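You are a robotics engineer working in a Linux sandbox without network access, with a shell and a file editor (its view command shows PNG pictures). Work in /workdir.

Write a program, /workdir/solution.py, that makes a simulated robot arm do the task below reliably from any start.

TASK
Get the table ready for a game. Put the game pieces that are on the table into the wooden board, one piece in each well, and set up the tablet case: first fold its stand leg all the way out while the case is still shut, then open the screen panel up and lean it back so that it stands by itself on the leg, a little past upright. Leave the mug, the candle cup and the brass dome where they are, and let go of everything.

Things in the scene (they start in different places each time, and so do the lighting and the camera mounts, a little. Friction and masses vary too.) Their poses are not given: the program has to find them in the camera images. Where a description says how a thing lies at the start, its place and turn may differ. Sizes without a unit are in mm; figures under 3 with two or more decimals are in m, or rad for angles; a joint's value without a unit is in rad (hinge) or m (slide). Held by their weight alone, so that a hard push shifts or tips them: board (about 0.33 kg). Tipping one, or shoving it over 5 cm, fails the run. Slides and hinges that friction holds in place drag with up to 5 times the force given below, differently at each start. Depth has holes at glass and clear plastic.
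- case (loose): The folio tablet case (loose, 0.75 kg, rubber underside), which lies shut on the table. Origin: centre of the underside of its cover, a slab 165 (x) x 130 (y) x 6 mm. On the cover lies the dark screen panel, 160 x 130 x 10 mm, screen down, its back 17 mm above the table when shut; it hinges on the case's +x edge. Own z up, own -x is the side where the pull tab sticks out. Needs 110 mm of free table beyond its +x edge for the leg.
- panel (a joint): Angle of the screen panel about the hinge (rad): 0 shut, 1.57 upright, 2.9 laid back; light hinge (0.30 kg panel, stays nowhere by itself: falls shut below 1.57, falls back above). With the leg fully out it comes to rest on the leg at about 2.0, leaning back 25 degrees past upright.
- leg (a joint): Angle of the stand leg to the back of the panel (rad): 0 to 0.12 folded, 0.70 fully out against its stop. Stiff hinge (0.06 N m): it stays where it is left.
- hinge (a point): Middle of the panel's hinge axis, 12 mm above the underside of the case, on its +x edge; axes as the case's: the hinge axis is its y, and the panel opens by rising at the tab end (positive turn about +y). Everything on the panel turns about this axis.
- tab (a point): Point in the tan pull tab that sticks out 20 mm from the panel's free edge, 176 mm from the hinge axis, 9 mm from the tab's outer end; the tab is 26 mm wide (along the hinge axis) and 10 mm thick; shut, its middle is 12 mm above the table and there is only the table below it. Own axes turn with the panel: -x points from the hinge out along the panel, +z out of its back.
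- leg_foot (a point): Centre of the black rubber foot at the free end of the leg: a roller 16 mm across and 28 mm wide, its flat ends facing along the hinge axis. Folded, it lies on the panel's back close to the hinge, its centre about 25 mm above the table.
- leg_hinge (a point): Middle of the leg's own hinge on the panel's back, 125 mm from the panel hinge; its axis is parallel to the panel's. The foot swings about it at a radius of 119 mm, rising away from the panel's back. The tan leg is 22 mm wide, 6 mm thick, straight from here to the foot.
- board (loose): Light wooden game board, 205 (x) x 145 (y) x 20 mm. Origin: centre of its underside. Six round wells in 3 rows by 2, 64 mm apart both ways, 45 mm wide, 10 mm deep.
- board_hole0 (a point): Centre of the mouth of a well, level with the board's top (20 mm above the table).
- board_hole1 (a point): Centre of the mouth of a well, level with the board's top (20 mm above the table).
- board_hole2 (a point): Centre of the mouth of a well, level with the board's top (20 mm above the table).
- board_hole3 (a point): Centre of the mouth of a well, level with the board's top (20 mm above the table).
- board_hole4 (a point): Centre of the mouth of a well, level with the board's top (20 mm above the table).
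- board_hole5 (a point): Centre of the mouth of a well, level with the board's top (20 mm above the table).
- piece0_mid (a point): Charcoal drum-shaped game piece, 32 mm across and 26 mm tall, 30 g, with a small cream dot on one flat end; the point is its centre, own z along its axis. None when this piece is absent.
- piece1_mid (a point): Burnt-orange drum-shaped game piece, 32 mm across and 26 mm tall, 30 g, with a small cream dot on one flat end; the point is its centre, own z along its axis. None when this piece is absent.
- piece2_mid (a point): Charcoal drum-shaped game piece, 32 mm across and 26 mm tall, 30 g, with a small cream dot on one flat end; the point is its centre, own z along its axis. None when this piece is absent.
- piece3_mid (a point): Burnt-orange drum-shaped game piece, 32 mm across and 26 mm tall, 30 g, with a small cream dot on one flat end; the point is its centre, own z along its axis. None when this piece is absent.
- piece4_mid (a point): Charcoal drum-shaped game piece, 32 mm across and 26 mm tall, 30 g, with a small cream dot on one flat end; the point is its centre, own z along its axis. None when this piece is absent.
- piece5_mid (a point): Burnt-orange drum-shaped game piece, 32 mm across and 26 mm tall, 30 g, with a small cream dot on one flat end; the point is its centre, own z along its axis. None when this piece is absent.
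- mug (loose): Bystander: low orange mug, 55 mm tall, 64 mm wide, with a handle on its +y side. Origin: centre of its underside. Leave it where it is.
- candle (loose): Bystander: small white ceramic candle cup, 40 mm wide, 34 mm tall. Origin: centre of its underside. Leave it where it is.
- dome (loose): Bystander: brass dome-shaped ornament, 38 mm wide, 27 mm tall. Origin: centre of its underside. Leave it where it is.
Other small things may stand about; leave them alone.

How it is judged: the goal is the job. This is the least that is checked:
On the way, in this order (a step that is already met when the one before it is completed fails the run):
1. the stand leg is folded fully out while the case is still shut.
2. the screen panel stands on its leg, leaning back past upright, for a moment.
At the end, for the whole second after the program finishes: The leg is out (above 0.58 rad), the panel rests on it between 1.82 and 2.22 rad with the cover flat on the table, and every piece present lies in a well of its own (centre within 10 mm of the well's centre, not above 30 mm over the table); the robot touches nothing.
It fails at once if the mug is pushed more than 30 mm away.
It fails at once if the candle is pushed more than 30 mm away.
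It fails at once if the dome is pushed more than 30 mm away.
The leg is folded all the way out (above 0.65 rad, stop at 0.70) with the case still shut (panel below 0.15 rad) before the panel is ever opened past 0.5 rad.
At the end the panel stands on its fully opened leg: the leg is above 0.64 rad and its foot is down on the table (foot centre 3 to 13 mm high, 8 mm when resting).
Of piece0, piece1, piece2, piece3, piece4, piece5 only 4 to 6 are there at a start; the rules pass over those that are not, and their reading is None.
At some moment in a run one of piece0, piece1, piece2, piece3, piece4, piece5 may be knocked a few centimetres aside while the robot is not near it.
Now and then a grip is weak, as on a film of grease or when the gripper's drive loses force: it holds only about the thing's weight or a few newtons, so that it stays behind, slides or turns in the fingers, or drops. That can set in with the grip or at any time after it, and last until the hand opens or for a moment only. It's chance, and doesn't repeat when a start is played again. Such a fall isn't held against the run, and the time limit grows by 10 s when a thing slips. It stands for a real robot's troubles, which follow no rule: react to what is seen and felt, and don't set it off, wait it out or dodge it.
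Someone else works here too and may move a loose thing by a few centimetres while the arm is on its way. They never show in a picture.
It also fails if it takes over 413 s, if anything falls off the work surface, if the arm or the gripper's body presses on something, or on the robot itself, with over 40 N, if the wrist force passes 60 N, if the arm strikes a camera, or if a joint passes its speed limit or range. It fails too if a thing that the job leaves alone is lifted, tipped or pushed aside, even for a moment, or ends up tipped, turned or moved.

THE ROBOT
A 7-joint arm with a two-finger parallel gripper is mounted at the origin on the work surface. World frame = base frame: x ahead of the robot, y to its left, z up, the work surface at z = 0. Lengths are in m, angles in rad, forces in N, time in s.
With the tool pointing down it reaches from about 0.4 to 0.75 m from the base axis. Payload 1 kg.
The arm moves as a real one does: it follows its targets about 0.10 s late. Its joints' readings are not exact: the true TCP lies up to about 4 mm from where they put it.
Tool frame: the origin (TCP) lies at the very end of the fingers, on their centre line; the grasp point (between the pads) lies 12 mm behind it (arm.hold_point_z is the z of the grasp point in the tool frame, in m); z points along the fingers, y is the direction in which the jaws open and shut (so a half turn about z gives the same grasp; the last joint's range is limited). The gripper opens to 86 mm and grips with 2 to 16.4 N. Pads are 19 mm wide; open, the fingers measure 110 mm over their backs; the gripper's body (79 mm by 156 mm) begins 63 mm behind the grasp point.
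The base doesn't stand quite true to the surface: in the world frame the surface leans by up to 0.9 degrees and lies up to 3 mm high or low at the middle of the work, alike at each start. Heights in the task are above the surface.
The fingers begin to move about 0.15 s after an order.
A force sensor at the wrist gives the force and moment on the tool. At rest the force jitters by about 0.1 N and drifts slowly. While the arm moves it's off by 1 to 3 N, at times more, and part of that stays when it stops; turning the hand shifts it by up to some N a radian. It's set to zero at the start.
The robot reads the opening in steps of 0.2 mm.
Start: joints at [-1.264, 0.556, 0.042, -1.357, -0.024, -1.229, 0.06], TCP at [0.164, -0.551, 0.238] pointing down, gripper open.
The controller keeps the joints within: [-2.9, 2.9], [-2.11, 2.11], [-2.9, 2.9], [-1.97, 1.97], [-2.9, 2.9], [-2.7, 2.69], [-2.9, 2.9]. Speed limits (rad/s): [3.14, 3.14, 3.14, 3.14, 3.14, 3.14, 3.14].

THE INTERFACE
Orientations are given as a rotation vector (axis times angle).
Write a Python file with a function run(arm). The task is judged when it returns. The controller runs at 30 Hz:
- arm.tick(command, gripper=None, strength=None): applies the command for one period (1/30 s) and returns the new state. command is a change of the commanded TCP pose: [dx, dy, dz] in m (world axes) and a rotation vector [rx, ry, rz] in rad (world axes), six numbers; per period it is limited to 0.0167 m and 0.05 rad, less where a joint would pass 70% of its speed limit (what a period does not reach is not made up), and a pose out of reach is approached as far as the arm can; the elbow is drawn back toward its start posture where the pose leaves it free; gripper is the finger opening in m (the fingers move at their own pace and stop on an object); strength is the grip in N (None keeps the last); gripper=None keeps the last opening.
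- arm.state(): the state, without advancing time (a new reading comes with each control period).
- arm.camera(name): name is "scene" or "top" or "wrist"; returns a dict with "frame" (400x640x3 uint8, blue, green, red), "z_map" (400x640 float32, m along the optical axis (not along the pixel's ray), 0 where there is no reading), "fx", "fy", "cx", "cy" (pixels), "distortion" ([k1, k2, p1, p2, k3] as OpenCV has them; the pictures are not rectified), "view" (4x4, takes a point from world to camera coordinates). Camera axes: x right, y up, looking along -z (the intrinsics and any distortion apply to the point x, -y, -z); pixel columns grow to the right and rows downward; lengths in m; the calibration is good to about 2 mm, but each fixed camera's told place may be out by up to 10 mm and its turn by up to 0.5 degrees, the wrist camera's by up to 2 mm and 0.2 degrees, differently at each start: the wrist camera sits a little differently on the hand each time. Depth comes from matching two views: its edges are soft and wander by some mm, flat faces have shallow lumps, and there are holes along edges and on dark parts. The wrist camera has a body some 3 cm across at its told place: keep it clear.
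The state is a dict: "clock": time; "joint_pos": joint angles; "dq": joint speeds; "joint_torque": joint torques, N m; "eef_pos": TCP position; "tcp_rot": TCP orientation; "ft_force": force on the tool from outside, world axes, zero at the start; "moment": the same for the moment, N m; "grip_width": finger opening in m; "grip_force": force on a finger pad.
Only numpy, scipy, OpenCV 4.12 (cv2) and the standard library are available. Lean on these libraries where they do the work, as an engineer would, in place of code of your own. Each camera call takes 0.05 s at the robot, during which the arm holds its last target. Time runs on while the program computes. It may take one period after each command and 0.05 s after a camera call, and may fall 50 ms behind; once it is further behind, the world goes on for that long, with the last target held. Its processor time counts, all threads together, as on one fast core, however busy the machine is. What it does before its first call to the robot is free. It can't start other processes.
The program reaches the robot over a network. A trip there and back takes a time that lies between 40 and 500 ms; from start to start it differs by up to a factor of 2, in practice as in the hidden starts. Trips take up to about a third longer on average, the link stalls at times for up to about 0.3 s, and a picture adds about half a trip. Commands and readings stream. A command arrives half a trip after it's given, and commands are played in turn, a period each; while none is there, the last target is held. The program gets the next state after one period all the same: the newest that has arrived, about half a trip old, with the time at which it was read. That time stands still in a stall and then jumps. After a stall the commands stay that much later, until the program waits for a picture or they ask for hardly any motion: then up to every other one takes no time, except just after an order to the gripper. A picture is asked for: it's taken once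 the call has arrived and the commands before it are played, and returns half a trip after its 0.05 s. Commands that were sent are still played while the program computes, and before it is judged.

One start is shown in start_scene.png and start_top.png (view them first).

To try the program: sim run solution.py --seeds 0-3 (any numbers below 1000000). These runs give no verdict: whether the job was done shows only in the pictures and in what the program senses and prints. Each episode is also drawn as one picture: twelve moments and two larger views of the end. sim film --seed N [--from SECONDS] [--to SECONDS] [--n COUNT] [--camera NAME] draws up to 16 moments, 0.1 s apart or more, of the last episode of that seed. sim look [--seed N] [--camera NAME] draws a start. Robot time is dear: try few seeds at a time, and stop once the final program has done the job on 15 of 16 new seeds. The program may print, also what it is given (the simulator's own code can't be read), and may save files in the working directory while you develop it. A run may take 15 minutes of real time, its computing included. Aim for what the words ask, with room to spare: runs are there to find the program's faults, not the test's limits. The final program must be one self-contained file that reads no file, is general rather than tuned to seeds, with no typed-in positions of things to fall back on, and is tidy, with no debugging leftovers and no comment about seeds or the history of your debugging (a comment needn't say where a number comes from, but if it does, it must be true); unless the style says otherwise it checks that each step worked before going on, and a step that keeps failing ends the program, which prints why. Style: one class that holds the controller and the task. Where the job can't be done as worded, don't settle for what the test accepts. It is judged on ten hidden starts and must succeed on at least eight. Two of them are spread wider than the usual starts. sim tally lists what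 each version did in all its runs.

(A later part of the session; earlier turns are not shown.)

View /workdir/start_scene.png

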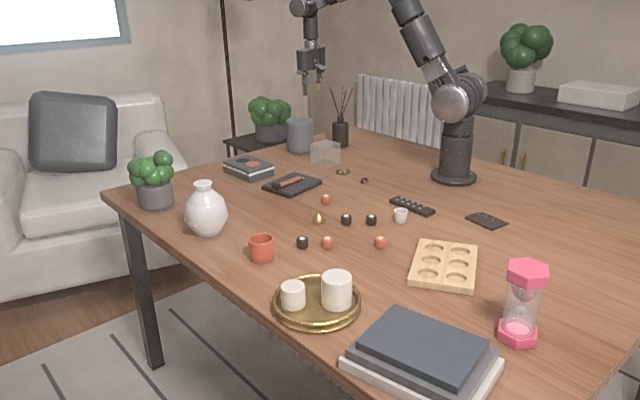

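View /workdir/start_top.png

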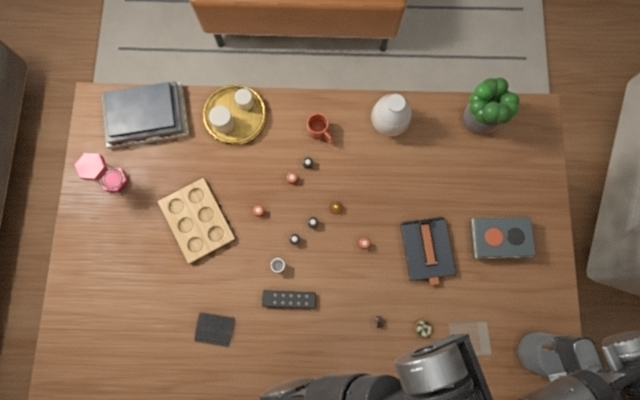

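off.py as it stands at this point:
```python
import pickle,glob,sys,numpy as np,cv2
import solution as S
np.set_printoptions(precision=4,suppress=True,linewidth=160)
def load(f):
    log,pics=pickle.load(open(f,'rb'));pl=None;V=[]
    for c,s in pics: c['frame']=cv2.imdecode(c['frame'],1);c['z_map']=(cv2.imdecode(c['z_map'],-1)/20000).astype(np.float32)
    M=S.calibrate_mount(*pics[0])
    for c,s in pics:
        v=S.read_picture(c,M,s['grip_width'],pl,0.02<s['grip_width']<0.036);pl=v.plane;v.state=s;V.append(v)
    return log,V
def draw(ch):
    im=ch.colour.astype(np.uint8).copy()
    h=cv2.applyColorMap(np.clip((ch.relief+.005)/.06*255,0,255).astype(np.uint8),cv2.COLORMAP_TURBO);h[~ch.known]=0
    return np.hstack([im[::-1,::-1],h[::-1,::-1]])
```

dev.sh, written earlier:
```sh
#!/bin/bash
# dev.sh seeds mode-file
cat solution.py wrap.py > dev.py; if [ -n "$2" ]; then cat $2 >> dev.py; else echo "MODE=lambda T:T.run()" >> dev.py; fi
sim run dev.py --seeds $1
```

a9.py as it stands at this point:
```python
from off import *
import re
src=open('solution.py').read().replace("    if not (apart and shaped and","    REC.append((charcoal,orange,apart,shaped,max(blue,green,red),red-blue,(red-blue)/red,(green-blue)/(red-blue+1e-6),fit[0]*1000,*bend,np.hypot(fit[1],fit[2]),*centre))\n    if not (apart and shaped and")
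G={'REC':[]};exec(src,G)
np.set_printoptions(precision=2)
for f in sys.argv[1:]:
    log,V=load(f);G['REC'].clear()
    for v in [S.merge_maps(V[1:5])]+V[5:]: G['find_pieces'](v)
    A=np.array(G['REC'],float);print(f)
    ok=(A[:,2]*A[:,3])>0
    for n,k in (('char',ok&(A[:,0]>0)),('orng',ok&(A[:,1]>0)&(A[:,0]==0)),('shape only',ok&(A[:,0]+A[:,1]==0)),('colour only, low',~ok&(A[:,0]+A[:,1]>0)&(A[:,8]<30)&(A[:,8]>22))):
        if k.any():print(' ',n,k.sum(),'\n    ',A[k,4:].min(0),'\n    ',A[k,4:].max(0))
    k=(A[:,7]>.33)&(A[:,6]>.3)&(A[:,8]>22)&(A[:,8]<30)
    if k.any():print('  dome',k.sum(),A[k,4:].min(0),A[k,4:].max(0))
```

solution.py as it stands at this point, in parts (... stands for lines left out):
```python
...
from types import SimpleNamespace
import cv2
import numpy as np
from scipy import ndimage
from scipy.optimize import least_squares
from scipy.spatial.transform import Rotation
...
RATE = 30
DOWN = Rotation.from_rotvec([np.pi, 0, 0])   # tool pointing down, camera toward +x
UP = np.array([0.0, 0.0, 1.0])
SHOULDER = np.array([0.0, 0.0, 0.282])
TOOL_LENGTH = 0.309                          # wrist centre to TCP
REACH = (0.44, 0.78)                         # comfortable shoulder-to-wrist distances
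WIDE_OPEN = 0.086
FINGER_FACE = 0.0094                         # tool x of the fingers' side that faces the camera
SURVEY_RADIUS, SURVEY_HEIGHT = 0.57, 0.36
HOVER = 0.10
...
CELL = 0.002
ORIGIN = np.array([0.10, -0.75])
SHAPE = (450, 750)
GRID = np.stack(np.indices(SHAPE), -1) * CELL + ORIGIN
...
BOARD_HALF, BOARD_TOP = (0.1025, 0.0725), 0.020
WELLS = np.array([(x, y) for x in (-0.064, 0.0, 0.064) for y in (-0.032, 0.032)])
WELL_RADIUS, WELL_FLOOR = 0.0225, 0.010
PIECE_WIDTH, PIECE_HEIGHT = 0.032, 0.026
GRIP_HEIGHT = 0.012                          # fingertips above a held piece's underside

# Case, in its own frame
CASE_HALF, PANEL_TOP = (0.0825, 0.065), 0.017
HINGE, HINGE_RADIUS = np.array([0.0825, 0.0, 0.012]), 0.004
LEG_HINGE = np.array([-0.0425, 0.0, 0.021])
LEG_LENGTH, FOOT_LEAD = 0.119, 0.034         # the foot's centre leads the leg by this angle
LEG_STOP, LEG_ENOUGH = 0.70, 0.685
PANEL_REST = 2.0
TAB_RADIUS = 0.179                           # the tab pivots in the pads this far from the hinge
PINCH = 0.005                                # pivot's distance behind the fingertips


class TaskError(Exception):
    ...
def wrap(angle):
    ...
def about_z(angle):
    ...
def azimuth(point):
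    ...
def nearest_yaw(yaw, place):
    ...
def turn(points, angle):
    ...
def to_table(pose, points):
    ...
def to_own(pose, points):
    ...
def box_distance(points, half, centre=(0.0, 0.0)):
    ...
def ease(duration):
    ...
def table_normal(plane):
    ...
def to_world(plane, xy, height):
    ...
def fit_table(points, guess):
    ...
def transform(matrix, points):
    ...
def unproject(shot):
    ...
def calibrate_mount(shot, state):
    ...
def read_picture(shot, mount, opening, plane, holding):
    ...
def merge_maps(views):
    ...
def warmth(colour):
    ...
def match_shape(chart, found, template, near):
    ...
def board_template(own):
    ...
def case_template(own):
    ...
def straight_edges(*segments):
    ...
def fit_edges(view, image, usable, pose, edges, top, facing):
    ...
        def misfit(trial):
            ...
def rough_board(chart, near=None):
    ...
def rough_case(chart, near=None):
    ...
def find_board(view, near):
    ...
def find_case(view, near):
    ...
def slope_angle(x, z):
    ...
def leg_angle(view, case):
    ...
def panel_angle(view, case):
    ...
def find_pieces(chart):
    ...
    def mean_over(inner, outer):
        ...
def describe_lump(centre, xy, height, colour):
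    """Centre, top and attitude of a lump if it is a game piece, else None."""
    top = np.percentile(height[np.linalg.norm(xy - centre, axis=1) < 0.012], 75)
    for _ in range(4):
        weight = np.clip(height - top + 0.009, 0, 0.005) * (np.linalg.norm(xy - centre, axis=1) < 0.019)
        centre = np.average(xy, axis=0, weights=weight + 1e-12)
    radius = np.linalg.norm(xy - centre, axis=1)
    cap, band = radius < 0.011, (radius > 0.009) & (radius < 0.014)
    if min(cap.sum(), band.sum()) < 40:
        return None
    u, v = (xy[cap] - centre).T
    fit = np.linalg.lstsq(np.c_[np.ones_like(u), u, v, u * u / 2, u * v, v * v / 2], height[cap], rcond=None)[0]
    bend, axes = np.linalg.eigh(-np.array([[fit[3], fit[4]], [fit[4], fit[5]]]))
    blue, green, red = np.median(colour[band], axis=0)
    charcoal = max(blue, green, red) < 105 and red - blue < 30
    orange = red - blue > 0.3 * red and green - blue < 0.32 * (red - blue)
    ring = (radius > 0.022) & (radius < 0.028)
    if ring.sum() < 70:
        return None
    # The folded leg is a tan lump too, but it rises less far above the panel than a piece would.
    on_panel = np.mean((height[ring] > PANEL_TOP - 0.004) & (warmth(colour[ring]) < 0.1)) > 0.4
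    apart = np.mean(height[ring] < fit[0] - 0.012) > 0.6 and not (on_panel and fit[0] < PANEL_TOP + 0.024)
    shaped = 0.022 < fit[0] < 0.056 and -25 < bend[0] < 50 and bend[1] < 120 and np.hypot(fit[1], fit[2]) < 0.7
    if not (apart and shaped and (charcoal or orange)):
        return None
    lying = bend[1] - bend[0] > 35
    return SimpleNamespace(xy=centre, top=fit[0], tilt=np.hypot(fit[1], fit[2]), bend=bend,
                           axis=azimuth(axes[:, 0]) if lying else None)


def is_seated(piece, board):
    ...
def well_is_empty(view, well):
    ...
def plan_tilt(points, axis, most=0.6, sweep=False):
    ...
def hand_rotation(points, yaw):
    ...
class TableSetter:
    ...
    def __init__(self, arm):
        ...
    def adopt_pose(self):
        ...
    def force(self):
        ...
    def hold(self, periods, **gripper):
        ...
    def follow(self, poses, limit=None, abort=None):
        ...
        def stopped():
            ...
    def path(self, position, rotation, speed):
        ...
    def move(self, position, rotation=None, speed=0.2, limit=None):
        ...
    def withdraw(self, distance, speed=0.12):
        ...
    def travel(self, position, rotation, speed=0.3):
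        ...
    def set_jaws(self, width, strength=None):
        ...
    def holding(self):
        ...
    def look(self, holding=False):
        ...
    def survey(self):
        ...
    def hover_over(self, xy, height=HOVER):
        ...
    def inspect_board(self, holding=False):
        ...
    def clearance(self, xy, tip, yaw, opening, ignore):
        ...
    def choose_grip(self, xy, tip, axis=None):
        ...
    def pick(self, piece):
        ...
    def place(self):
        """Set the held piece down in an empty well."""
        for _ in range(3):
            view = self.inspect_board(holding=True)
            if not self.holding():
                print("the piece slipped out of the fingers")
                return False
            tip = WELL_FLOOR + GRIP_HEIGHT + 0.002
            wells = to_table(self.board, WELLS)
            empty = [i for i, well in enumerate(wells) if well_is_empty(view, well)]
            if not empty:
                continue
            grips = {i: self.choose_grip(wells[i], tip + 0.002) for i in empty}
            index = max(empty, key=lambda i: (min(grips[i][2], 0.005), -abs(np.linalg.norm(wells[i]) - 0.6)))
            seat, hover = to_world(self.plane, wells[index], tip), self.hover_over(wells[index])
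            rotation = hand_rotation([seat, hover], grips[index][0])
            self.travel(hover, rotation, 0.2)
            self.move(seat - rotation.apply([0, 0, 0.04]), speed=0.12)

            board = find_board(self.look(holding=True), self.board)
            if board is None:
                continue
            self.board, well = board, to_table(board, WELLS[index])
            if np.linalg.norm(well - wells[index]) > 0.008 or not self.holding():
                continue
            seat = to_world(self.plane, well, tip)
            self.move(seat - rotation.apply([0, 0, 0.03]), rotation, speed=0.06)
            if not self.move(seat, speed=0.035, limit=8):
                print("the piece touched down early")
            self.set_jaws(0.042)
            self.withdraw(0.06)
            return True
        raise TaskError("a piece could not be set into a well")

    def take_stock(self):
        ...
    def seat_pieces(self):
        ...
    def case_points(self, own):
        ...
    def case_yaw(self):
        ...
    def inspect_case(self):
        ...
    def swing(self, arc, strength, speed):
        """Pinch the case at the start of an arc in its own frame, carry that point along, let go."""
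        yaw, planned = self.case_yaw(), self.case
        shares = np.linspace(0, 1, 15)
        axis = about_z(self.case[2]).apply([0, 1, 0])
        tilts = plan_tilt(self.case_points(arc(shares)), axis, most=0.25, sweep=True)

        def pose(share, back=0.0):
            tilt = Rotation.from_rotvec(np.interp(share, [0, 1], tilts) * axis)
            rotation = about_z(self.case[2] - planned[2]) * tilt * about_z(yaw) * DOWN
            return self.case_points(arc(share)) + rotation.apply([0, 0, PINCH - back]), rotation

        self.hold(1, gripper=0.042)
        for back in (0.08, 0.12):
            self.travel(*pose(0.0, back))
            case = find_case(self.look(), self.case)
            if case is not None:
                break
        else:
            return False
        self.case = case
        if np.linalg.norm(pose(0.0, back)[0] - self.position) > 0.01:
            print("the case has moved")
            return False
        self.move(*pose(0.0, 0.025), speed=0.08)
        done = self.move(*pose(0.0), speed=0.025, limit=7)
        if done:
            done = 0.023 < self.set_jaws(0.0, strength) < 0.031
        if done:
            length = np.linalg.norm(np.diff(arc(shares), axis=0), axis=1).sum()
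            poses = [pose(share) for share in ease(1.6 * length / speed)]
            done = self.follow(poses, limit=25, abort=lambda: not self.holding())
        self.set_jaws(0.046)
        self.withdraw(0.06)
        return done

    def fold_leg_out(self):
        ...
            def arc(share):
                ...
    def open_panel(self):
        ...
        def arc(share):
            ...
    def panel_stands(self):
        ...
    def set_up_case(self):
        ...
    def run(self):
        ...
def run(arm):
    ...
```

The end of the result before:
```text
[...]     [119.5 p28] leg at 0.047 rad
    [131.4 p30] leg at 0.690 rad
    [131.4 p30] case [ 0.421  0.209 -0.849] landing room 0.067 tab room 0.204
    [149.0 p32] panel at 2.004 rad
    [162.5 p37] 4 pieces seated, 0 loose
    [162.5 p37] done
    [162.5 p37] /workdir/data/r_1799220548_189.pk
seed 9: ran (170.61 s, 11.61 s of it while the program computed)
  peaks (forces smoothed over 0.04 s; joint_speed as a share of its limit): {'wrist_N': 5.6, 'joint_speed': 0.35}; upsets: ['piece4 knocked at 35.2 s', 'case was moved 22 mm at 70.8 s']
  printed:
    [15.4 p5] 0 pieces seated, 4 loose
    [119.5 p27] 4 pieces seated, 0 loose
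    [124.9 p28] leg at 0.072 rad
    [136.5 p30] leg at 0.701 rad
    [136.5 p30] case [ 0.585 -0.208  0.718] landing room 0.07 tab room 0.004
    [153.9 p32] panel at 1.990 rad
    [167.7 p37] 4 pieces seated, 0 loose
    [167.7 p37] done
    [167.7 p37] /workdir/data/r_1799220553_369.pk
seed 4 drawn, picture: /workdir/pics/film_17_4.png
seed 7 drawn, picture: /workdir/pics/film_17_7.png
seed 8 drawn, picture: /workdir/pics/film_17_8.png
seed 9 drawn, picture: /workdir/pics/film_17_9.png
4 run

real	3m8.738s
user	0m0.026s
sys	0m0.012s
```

```bash
cd /workdir; cat > a10.py <<'E'
from off import *
for f,near,idx in (('data/r_1799220586_485.pk',[.468,.247,-2.933],(37,38,39)),('data/r_1799220548_189.pk',[.421,.209,-.849],(30,31)),('data/r_1799220553_369.pk',[.585,-.208,.718],(30,31))):
    log,V=load(f)
    for i in idx:
        v=V[i];c=S.find_case(v,np.array(near))
        if c is None: print(i,None);continue
        own=S.to_own(c,v.xy[v.valid]);h=v.height[v.valid];k=(abs(own[:,1])<.008)&(abs(own[:,0]-.047)<.004)&(h>.09)
        print(i,c,S.leg_angle(v,c),'foot top',np.percentile(h[k],80) if k.any() else None, 'expected at stop',.021+.119*np.sin(.734)+.008)
ims=[np.hstack([V[30].shot['frame'],V[31].shot['frame']])]
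log,V=load('old/r_1799220322_12.pk')
for i,v in enumerate([S.merge_maps(V[1:5])]+V[5:]):
    for p in S.find_pieces(v):
        if p.bend[1]>45: print(i+4,p);j=i+4
log,W=load('old/r_1799220298_485.pk')
for i,v in enumerate([S.merge_maps(W[1:5])]+W[5:]):
    for p in S.find_pieces(v):
        if p.bend[1]>45: print(i+4,p);k=i+4
ims.append(np.hstack([V[j].shot['frame'],W[k].shot['frame']]))
cv2.imwrite('m.png',np.vstack(ims))
E
python3 a10.py
```

View /workdir/m.png

```text
37 [ 0.4683  0.2468 -2.9328] 0.6888286 foot top 0.10704475381581871 expected at stop 0.1087115537760362
38 None
39 [ 0.4685  0.2466 -2.9412] 0.68811715 foot top None expected at stop 0.1087115537760362
30 [ 0.4215  0.2086 -0.8494] 0.68886817 foot top 0.10880584634521122 expected at stop 0.1087115537760362
31 [ 0.4223  0.2084 -0.8487] 0.7128998 foot top None expected at stop 0.1087115537760362
30 [ 0.585  -0.208   0.7184] 0.7018374 foot top 0.10806994431679731 expected at stop 0.1087115537760362
31 [ 0.5851 -0.2076  0.7182] 0.6962894 foot top None expected at stop 0.1087115537760362
10 namespace(xy=array([0.5293, 0.1354]), top=np.float64(0.026967507549240093), tilt=np.float64(0.07794788175016654), bend=array([24.0294, 54.7509]), axis=None)
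21 namespace(xy=array([ 0.384 , -0.5048]), top=np.float64(0.04621009924119184), tilt=np.float64(0.16960065967929952), bend=array([ 48.5568, 103.0599]), axis=np.float64(-2.0139217036007215))
```

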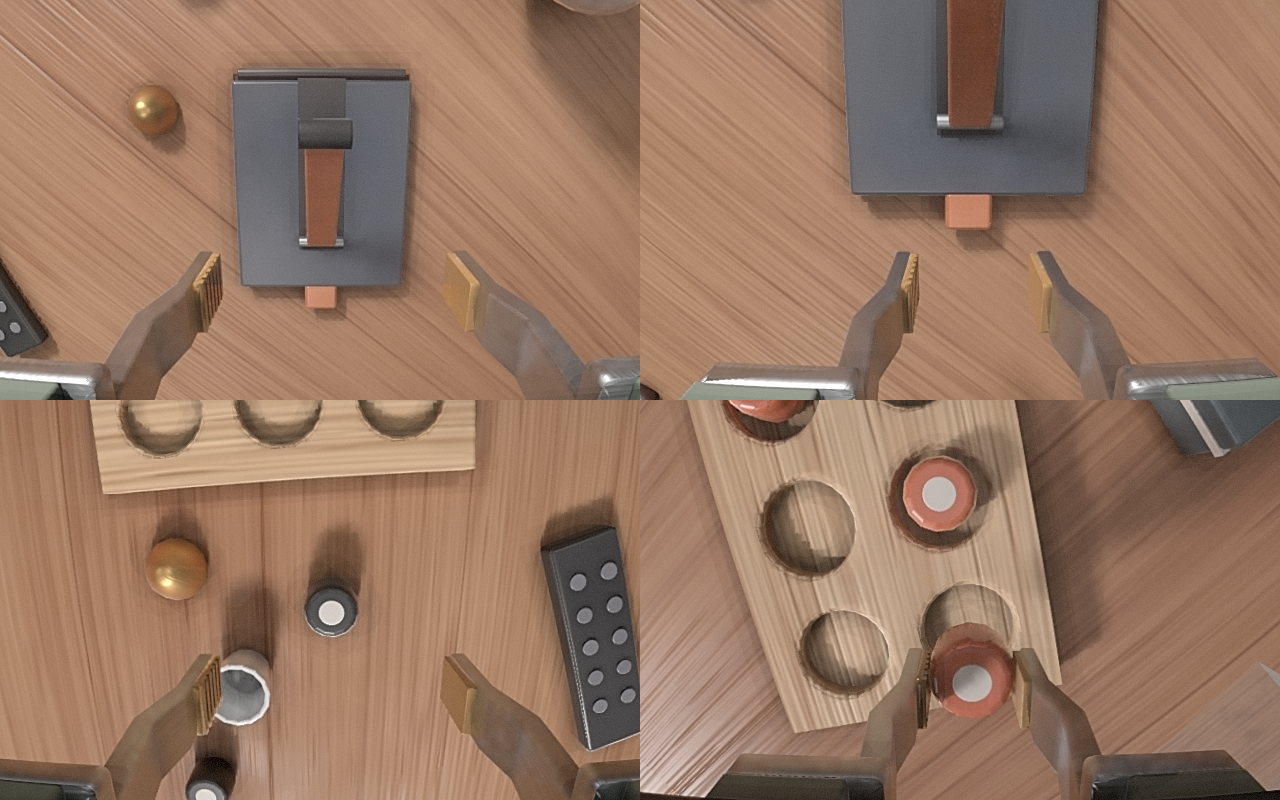

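```bash
cd /workdir; python3 - <<'E'
s=open('solution.py').read()
def rep(a,b):
    global s
    assert s.count(a)==1,(s.count(a),a)
    s=s.replace(a,b)
rep("0.70, 0.685","0.70, 0.675")
rep("charcoal = max(blue, green, red) < 105 and red - blue < 30","charcoal = red < 170 and red - blue < 30")
rep("green - blue < 0.32 * (red - blue)","green - blue < 0.3 * (red - blue)")
rep('''    apart = np.mean(height[ring] < fit[0] - 0.012) > 0.6 and not (on_panel and fit[0] < PANEL_TOP + 0.024)
''','''    drop = fit[0] - height[ring]
    apart = np.mean(drop > 0.012) > 0.6 and np.mean((drop > 0.012) & (drop < 0.038)) > 0.45
    apart = apart and not (on_panel and fit[0] < PANEL_TOP + 0.024)
''')
open('solution.py','w').write(s)
E
python3 a9.py old/r_17992202* old/r_17992203* data/r_* | grep -v -A2 "colour only" | grep -v dome | head -90
cat > a11.py <<'E'
from off import *
log,V=load('data/r_1799220586_485.pk');n=np.array([.468,.247,-2.933])
print(S.rough_case(V[38],n))
cv2.imwrite('m.png',np.hstack([V[38].shot['frame'],V[39].shot['frame']]))
E
python3 a11.py
```

View /workdir/m.png

```text
old/r_1799220298_485.pk
  char 25 
     [74.94  2.46  0.02 -0.16 26.2   0.79  9.14  0.    0.42 -0.42] 
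     [105.12  13.71   0.17   0.37  36.71  13.88  26.2    0.05   0.6    0.08]
  orng 36 
     [161.1   81.14   0.44   0.21  26.28  -1.33   6.01   0.     0.39  -0.39] 
     [205.4   97.95   0.51   0.26  36.68  14.02  31.21   0.05   0.67  -0.04]
  colour only, low 5 
     [ 68.67  14.3    0.17   0.29  22.6  -96.69 203.56   0.14   0.47  -0.03] 
     [169.5   28.     0.38   0.42  28.51  54.47 452.09   1.41   0.57   0.07]
old/r_1799220315_385.pk
  char 46 
     [52.74  3.19  0.04  0.1  26.07  1.35  9.91  0.    0.41 -0.22] 
     [161.75  10.5    0.18   0.43  36.87  23.67  43.61   0.11   0.62   0.08]
  orng 13 
     [173.44  72.81   0.33   0.2   26.31   1.77   4.78   0.     0.42  -0.12] 
     [222.7   94.76   0.53   0.23  36.79  20.7   28.1    0.06   0.66   0.16]
  colour only, low 3 
     [  93.1    23.82    0.16    0.28   22.4  -104.15  318.96    0.31    0.71   -0.02] 
     [149.36  55.43   0.57   0.4   29.59 -53.72 559.23   1.22   0.82   0.02]
old/r_1799220322_12.pk
  char 26 
     [68.    2.58  0.03 -0.01 26.38 -4.88  7.91  0.    0.41 -0.17] 
     [127.39  24.6    0.36   0.48  36.76  24.03  54.75   0.09   0.54   0.14]
  orng 32 
     [146.69  72.12   0.43   0.21  26.32   1.96   6.6    0.     0.48  -0.17] 
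     [211.33 105.08   0.53   0.24  36.99  20.86  30.33   0.06   0.69  -0.04]
  colour only, low 5 
     [ 105.25    4.75    0.03    0.07   23.49 -138.41  257.16    0.21    0.48   -0.04] 
     [160.91  69.79   0.48   0.27  29.78 -34.4  414.2    1.39   0.75   0.08]
old/r_1799220332_542.pk
  char 39 
     [53.39  1.94  0.03  0.07 26.32  3.41  7.61  0.    0.37 -0.14] 
     [121.75   8.75   0.11   0.46  37.21  24.8   40.03   0.09   0.7    0.26]
  orng 30 
     [171.    72.75   0.34   0.21  26.23   2.29   8.09   0.     0.43   0.02] 
     [212.25 100.08   0.53   0.23  36.86  19.27  27.8    0.06   0.69   0.28]
  colour only, low 8 
     [  60.69   11.5     0.09    0.25   22.59 -124.39  147.01    0.11    0.54   -0.08] 
     [159.    27.44   0.25   0.5   28.85  68.15 382.96   1.38   0.66   0.08]
data/r_1799220548_189.pk
  char 39 
     [45.92  1.18  0.02 -0.09 26.34 -2.66  7.74  0.    0.43 -0.29] 
     [97.67 10.    0.19  0.46 37.28 15.21 26.26  0.07  0.62  0.08]
  orng 16 
     [133.    67.25   0.44   0.21  26.41  -1.1    8.59   0.01   0.49  -0.23] 
     [190.    91.8    0.51   0.27  36.81  21.55  67.92   0.14   0.62  -0.16]
  colour only, low 14 
     [ 107.33    2.2     0.01    0.     22.22 -165.5   218.15    0.22    0.61   -0.02] 
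     [160.65  26.5    0.25   0.4   28.49 107.81 437.54   1.4    0.63   0.08]
data/r_1799220553_369.pk
  char 29 
     [57.2   6.53  0.11  0.25 26.27  1.97  4.13  0.    0.44 -0.03] 
     [113.    18.5    0.22   0.41  36.73  19.91  30.18   0.07   0.6    0.25]
  orng 37 
     [154.    74.59   0.41   0.22  26.42  -0.77   8.48   0.     0.5    0.  ] 
     [221.67 105.58   0.53   0.25  36.83  22.83  59.33   0.08   0.68   0.22]
  colour only, low 9 
     [  98.92   17.2     0.17    0.19   24.09 -476.98  129.63    0.2     0.44   -0.19] 
     [144.    52.76   0.45   0.58  29.08  57.23 504.11   1.76   0.66   0.02]
data/r_1799220586_485.pk
  char 37 
     [66.    2.6   0.03 -0.12 26.23 -2.58  6.85  0.    0.39 -0.37] 
     [106.33  16.89   0.2    0.41  36.73  16.9   27.72   0.06   0.6    0.08]
  orng 50 
     [159.25  79.08   0.44   0.21  26.26  -1.73   5.89   0.     0.44  -0.42] 
     [203.7   98.62   0.51   0.24  36.68  21.85  37.4    0.09   0.67  -0.04]
  colour only, low 9 
     [  77.46   14.42    0.11    0.19   22.37 -290.14  -31.17    0.06    0.47    0.03] 
     [159.    64.33   0.64   0.52  27.31  57.84 344.34   3.55   0.75   0.07]
data/r_1799220591_78.pk
  char 50 
     [52.76  0.84  0.01 -0.15 26.24  1.66  9.41  0.    0.33 -0.08] 
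     [92.75  8.67  0.14  0.55 36.99 17.37 30.46  0.06  0.58  0.37]
  orng 39 
     [163.96  81.75   0.45   0.21  26.17  -2.4    4.82   0.     0.37  -0.09] 
     [209.38 102.7    0.53   0.24  36.79  18.98  34.17   0.05   0.67   0.33]
  colour only, low 9 
     [  90.18    7.5     0.06    0.24   22.06 -212.66  292.34    0.55    0.43   -0.07] 
     [158.    65.     0.56   0.95  28.73  14.56 507.3    1.42   0.79   0.04]
[ 0.472  0.246 -2.933]
```

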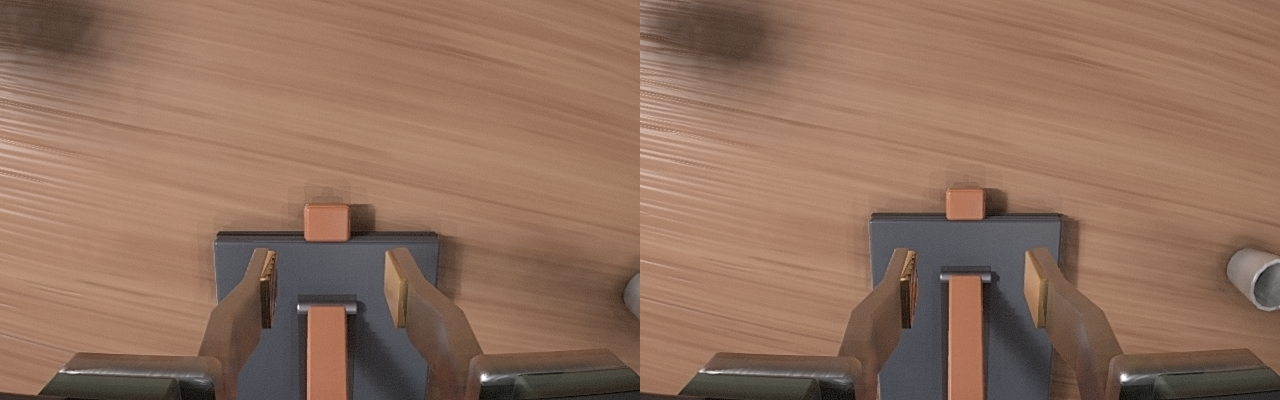

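```bash
cd /workdir; python3 - <<'E'
s=open('solution.py').read()
def rep(a,b):
    global s
    assert s.count(a)==1,(s.count(a),a)
    s=s.replace(a,b)
rep('''        self.hold(1, gripper=0.042)
        for back''','''        self.hold(1, gripper=0.0)            # shut fingers hide none of the panel's edges
        for back''')
rep('''        self.move(*pose(0.0, 0.025), speed=0.08)
''','''        self.set_jaws(0.042)
        self.move(*pose(0.0, 0.025), speed=0.08)
''')
rep("lying = bend[1] - bend[0] > 35","lying = bend[1] - bend[0] > 35 and fit[0] > PIECE_WIDTH - 0.003")
open('solution.py','w').write(s)
E
mv data/r_* old/
cat > m_drop.py <<'E'
def MODE(T):
    pl=T.place;sw=T.swing;n=[0];m={}
    def place():
        n[0]+=1;k=n[0]
        A=T.board[1]>0
        if k>3: return pl()
        if k==1:
            xy=to_table(T.board,np.array([0.0,0.074] if A else [0.0,0.044]));h=.07 if A else .04
        elif k==2:
            xy=to_table(T.case,np.array([0.0,0.022])) if A else to_table(T.board,np.array([0.032,0.0]));h=.08
        else:
            xy=T.position[:2].copy();h=.05
        p=to_world(T.plane,xy,h);R=hand_rotation(p,azimuth(p))
        if k==3:
            T.move(to_world(T.plane,xy,.12));R=about_z(azimuth(p))*Rotation.from_rotvec([0,-1.05,0])*DOWN;T.move(to_world(T.plane,xy+.02*xy/np.linalg.norm(xy),.1),R);T.move(to_world(T.plane,xy,.04))
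        else: T.travel(p,R)
        T.hold(15);T.set_jaws(.06);print('TEST drop',k);T.move(T.position+[0,0,.08]);T.set_jaws(0.0);return pl()
    def swing(arc,st,sp):
        m[st]=m.get(st,0)+1
        return sw(arc,2 if m[st]==1 else st,sp)
    pk=T.pick
    def pick(p): print('pick',p.xy.round(3),round(p.top,4),round(p.tilt,2),p.bend.round(),p.axis);return pk(p)
    T.place=place;T.swing=swing;T.pick=pick
    T.run()
E
time ./dev.sh 5,8 m_drop.py
```

```text
seed 5: ran (244.82 s, 17.23 s of it while the program computed)
  peaks (forces smoothed over 0.04 s; joint_speed as a share of its limit): {'wrist_N': 4.37, 'joint_speed': 0.7}; upsets: ['piece4 knocked at 61.5 s']
  printed:
    [14.8 p5] 0 pieces seated, 4 loose
    [14.8 p5] pick [0.631 0.038] 0.0264 0.03 [10. 25.] None
    [29.8 p7] TEST drop 1
    [33.1 p8] the piece slipped out of the fingers
    [48.0 p13] 0 pieces seated, 4 loose
    [48.0 p13] pick [0.568 0.067] 0.0263 0.03 [ 7. 13.] None
    [60.8 p15] TEST drop 2
    [65.8 p16] the piece slipped out of the fingers
    [80.5 p21] 0 pieces seated, 3 loose
    [80.5 p21] pick [0.535 0.057] 0.0266 0.07 [10. 19.] None
    [94.7 p23] TEST drop 3
    [98.6 p24] the piece slipped out of the fingers
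    [114.6 p29] 0 pieces seated, 3 loose
    [114.6 p29] pick [0.539 0.06 ] 0.0266 0.04 [10. 25.] None
    [137.5 p33] pick [ 0.479 -0.057] 0.0266 0.01 [ 9. 20.] None
    [157.3 p37] pick [ 0.579 -0.11 ] 0.0262 0.03 [ 3. 15.] None
    [193.1 p46] 3 pieces seated, 0 loose
    [196.6 p47] leg at 0.074 rad
    [209.5 p49] leg at 0.682 rad
    [209.5 p49] case [ 0.451 -0.202  0.614] landing room 0.037 tab room 0.09
    [228.3 p51] panel at 1.990 rad
    [241.4 p56] 3 pieces seated, 0 loose
    [241.4 p56] giving up a piece that was on the table can no longer be found
    [241.4 p56] /workdir/data/r_1799221105_964.pk
seed 8: ran (258.27 s, 18.15 s of it while the program computed)
  peaks (forces smoothed over 0.04 s; joint_speed as a share of its limit): {'wrist_N': 8.74, 'joint_speed': 0.7}; upsets: ['piece4 knocked at 14.0 s', 'case was moved 16 mm at 140.2 s']
  printed:
    [16.7 p5] 0 pieces seated, 4 loose
    [16.7 p5] pick [ 0.482 -0.109] 0.0266 0.0 [ 7. 17.] None
    [33.6 p8] TEST drop 1
    [37.2 p9] the piece slipped out of the fingers
    [52.0 p14] 1 pieces seated, 3 loose
    [52.0 p14] pick [ 0.622 -0.16 ] 0.0265 0.03 [ 9. 18.] None
    [67.5 p16] TEST drop 2
    [70.9 p17] the piece slipped out of the fingers
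    [85.9 p22] 1 pieces seated, 3 loose
    [85.9 p22] pick [ 0.394 -0.254] 0.0466 0.0 [11. 14.] None
    [99.2 p24] TEST drop 3
    [103.2 p25] the piece slipped out of the fingers
    [118.5 p30] 1 pieces seated, 3 loose
    [118.5 p30] pick [ 0.383 -0.26 ] 0.0465 0.01 [ 5. 14.] None
    [138.2 p34] pick [0.452 0.045] 0.026 0.03 [-2. 17.] None
    [158.2 p38] pick [0.621 0.08 ] 0.0266 0.03 [ 7. 22.] None
    [194.6 p47] 4 pieces seated, 0 loose
    [198.2 p48] leg at 0.049 rad
    [211.1 p50] leg at 0.663 rad
    [222.4 p52] leg at 0.690 rad
    [222.4 p52] case [ 0.418  0.212 -0.855] landing room 0.073 tab room 0.208
    [241.0 p54] panel at 2.002 rad
    [254.3 p59] 4 pieces seated, 0 loose
    [254.3 p59] done
    [254.3 p59] /workdir/data/r_1799221139_189.pk
seed 5 drawn, picture: /workdir/pics/film_19_5.png
seed 8 drawn, picture: /workdir/pics/film_19_8.png
2 run

real	3m46.009s
user	0m0.032s
sys	0m0.007s
```

```bash
cd /workdir; cat > a12.py <<'E'
from off import *
src=open('solution.py').read().replace("    if not (apart and shaped and","    REC.append((charcoal,orange,apart,shaped,red,red-blue,(green-blue)/(red-blue+1e-6),fit[0]*1000,*bend,np.hypot(fit[1],fit[2]),*centre))\n    if not (apart and shaped and")
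G={'REC':[]};exec(src,G)
np.set_printoptions(precision=2)
log,V=load('data/r_1799221105_964.pk')
ch=S.merge_maps(V[17:21]);G['find_pieces'](ch);print(np.array(G['REC'],float))
cv2.imwrite('m.png',np.vstack([draw(ch),draw(S.merge_maps(V[52:56]))]))
for f in glob.glob('data/r_*'):
    log,_=pickle.load(open(f,'rb'));k=np.array([np.abs(l[2]['dq']).max() for l in log]);i=k.argmax();print(log[i][2]['clock'],log[i][2]['joint_pos'])
E
python3 a12.py
```

View /workdir/m.png

```text
[[   0.      0.      0.      0.    128.46   50.63    0.41   41.17 -423.66  202.32    5.9     0.16   -0.57]
 [   0.      0.      0.      0.    138.     46.5     0.49   69.37 -188.58  813.95    6.88    0.2    -0.57]
 [   1.      0.      0.      1.    108.88   -8.79    0.23   45.14   -3.51   -1.34    0.01    0.48   -0.5 ]
 [   1.      0.      0.      1.    107.33   -8.33    0.26   44.72   -8.67   -1.46    0.01    0.49   -0.54]
 [   1.      0.      1.      1.     76.25    9.      0.36   26.56    6.96   15.07    0.02    0.48   -0.06]
 [   1.      0.      0.      1.    103.5    -8.17    0.24   45.46   -4.15    8.56    0.02    0.49   -0.58]
 [   0.      0.      0.      0.    193.67   54.67    0.52   20.12   -3.07   13.91    0.05    0.5     0.16]
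 [   1.      0.      0.      1.    101.5    -8.5     0.24   45.13   -5.99    1.25    0.01    0.5    -0.62]
 [   1.      0.      0.      1.    110.75   -7.75    0.24   44.82  -10.98   -2.01    0.02    0.5    -0.49]
 [   1.      0.      1.      0.     84.     20.5     0.5    42.89   17.15  277.53    0.15    0.51   -0.16]
 [   0.      0.      0.      0.    200.5    52.5     0.53   20.54    3.24   50.73    0.07    0.52    0.22]
 [   0.      1.      1.      1.    182.67   89.33    0.24   26.82   11.4    18.72    0.03    0.54    0.06]
 [   0.      0.      0.      0.    197.5    53.75    0.53   20.32    8.4    15.68    0.02    0.54    0.26]
 [   1.      0.      0.      1.    114.33   -8.      0.23   45.28   -5.37    8.86    0.02    0.55   -0.48]
 [   1.      0.      0.      1.    113.     -7.      0.24   44.89   -5.31   -2.69    0.01    0.56   -0.52]
 [   1.      0.      0.      1.    108.5    -8.      0.25   45.16   -0.81    4.67    0.03    0.57   -0.56]
 [   1.      0.      1.      1.     77.5     8.75    0.37   26.25    6.13   24.29    0.03    0.58   -0.11]
 [   0.      0.      1.      0.    137.5    84.5     0.44   26.11   76.81  111.43    0.06    0.63   -0.03]
 [   0.      0.      0.      0.    193.5    57.      0.51   19.89   -5.38   10.12    0.01    0.67    0.1 ]
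 [   0.      0.      0.      0.    208.12   51.38    0.54   19.7    -9.07   -1.34    0.04    0.7     0.21]
 [   0.      1.      1.      0.     98.25   54.83    0.25   30.54 -287.04  647.38    0.55    0.75    0.04]
 [   0.      1.      0.      0.    105.79   66.12    0.22   47.55  -49.61  623.24    0.12    0.76    0.05]
 [   0.      0.      0.      0.    206.     15.      0.51   78.87   12.57   19.82    0.03    0.8     0.26]
 [   0.      1.      1.      0.    137.     67.      0.3    33.44  -26.08  695.69    0.25    0.8     0.03]
 [   1.      0.      0.      0.    112.66   18.01    0.41   85.72 -446.33 1086.57    2.58    0.81   -0.24]
 [   1.      0.      0.      0.    131.75   15.      0.5   130.75   56.63  941.07    1.65    0.81   -0.22]
 [   0.      1.      1.      0.    102.43   70.43    0.16   41.53 -106.8   570.36    2.07    0.81    0.07]
 [   0.      0.      0.      0.    207.     15.5     0.48   78.42   -1.35    3.02    0.04    0.81    0.26]
 [   0.      0.      0.      0.    143.83   55.83    0.41   66.42  171.95 1694.84    1.      0.83   -0.17]
 [   0.      0.      0.      0.    190.8    61.47    0.68   60.16   38.47  470.73    0.66    0.88    0.21]]
93.1417 [ 0.29  0.55 -0.23 -1.96  0.97 -0.17 -0.93]
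97.45 [-0.02  0.69 -0.78 -1.96  1.19 -0.54 -1.02]
```

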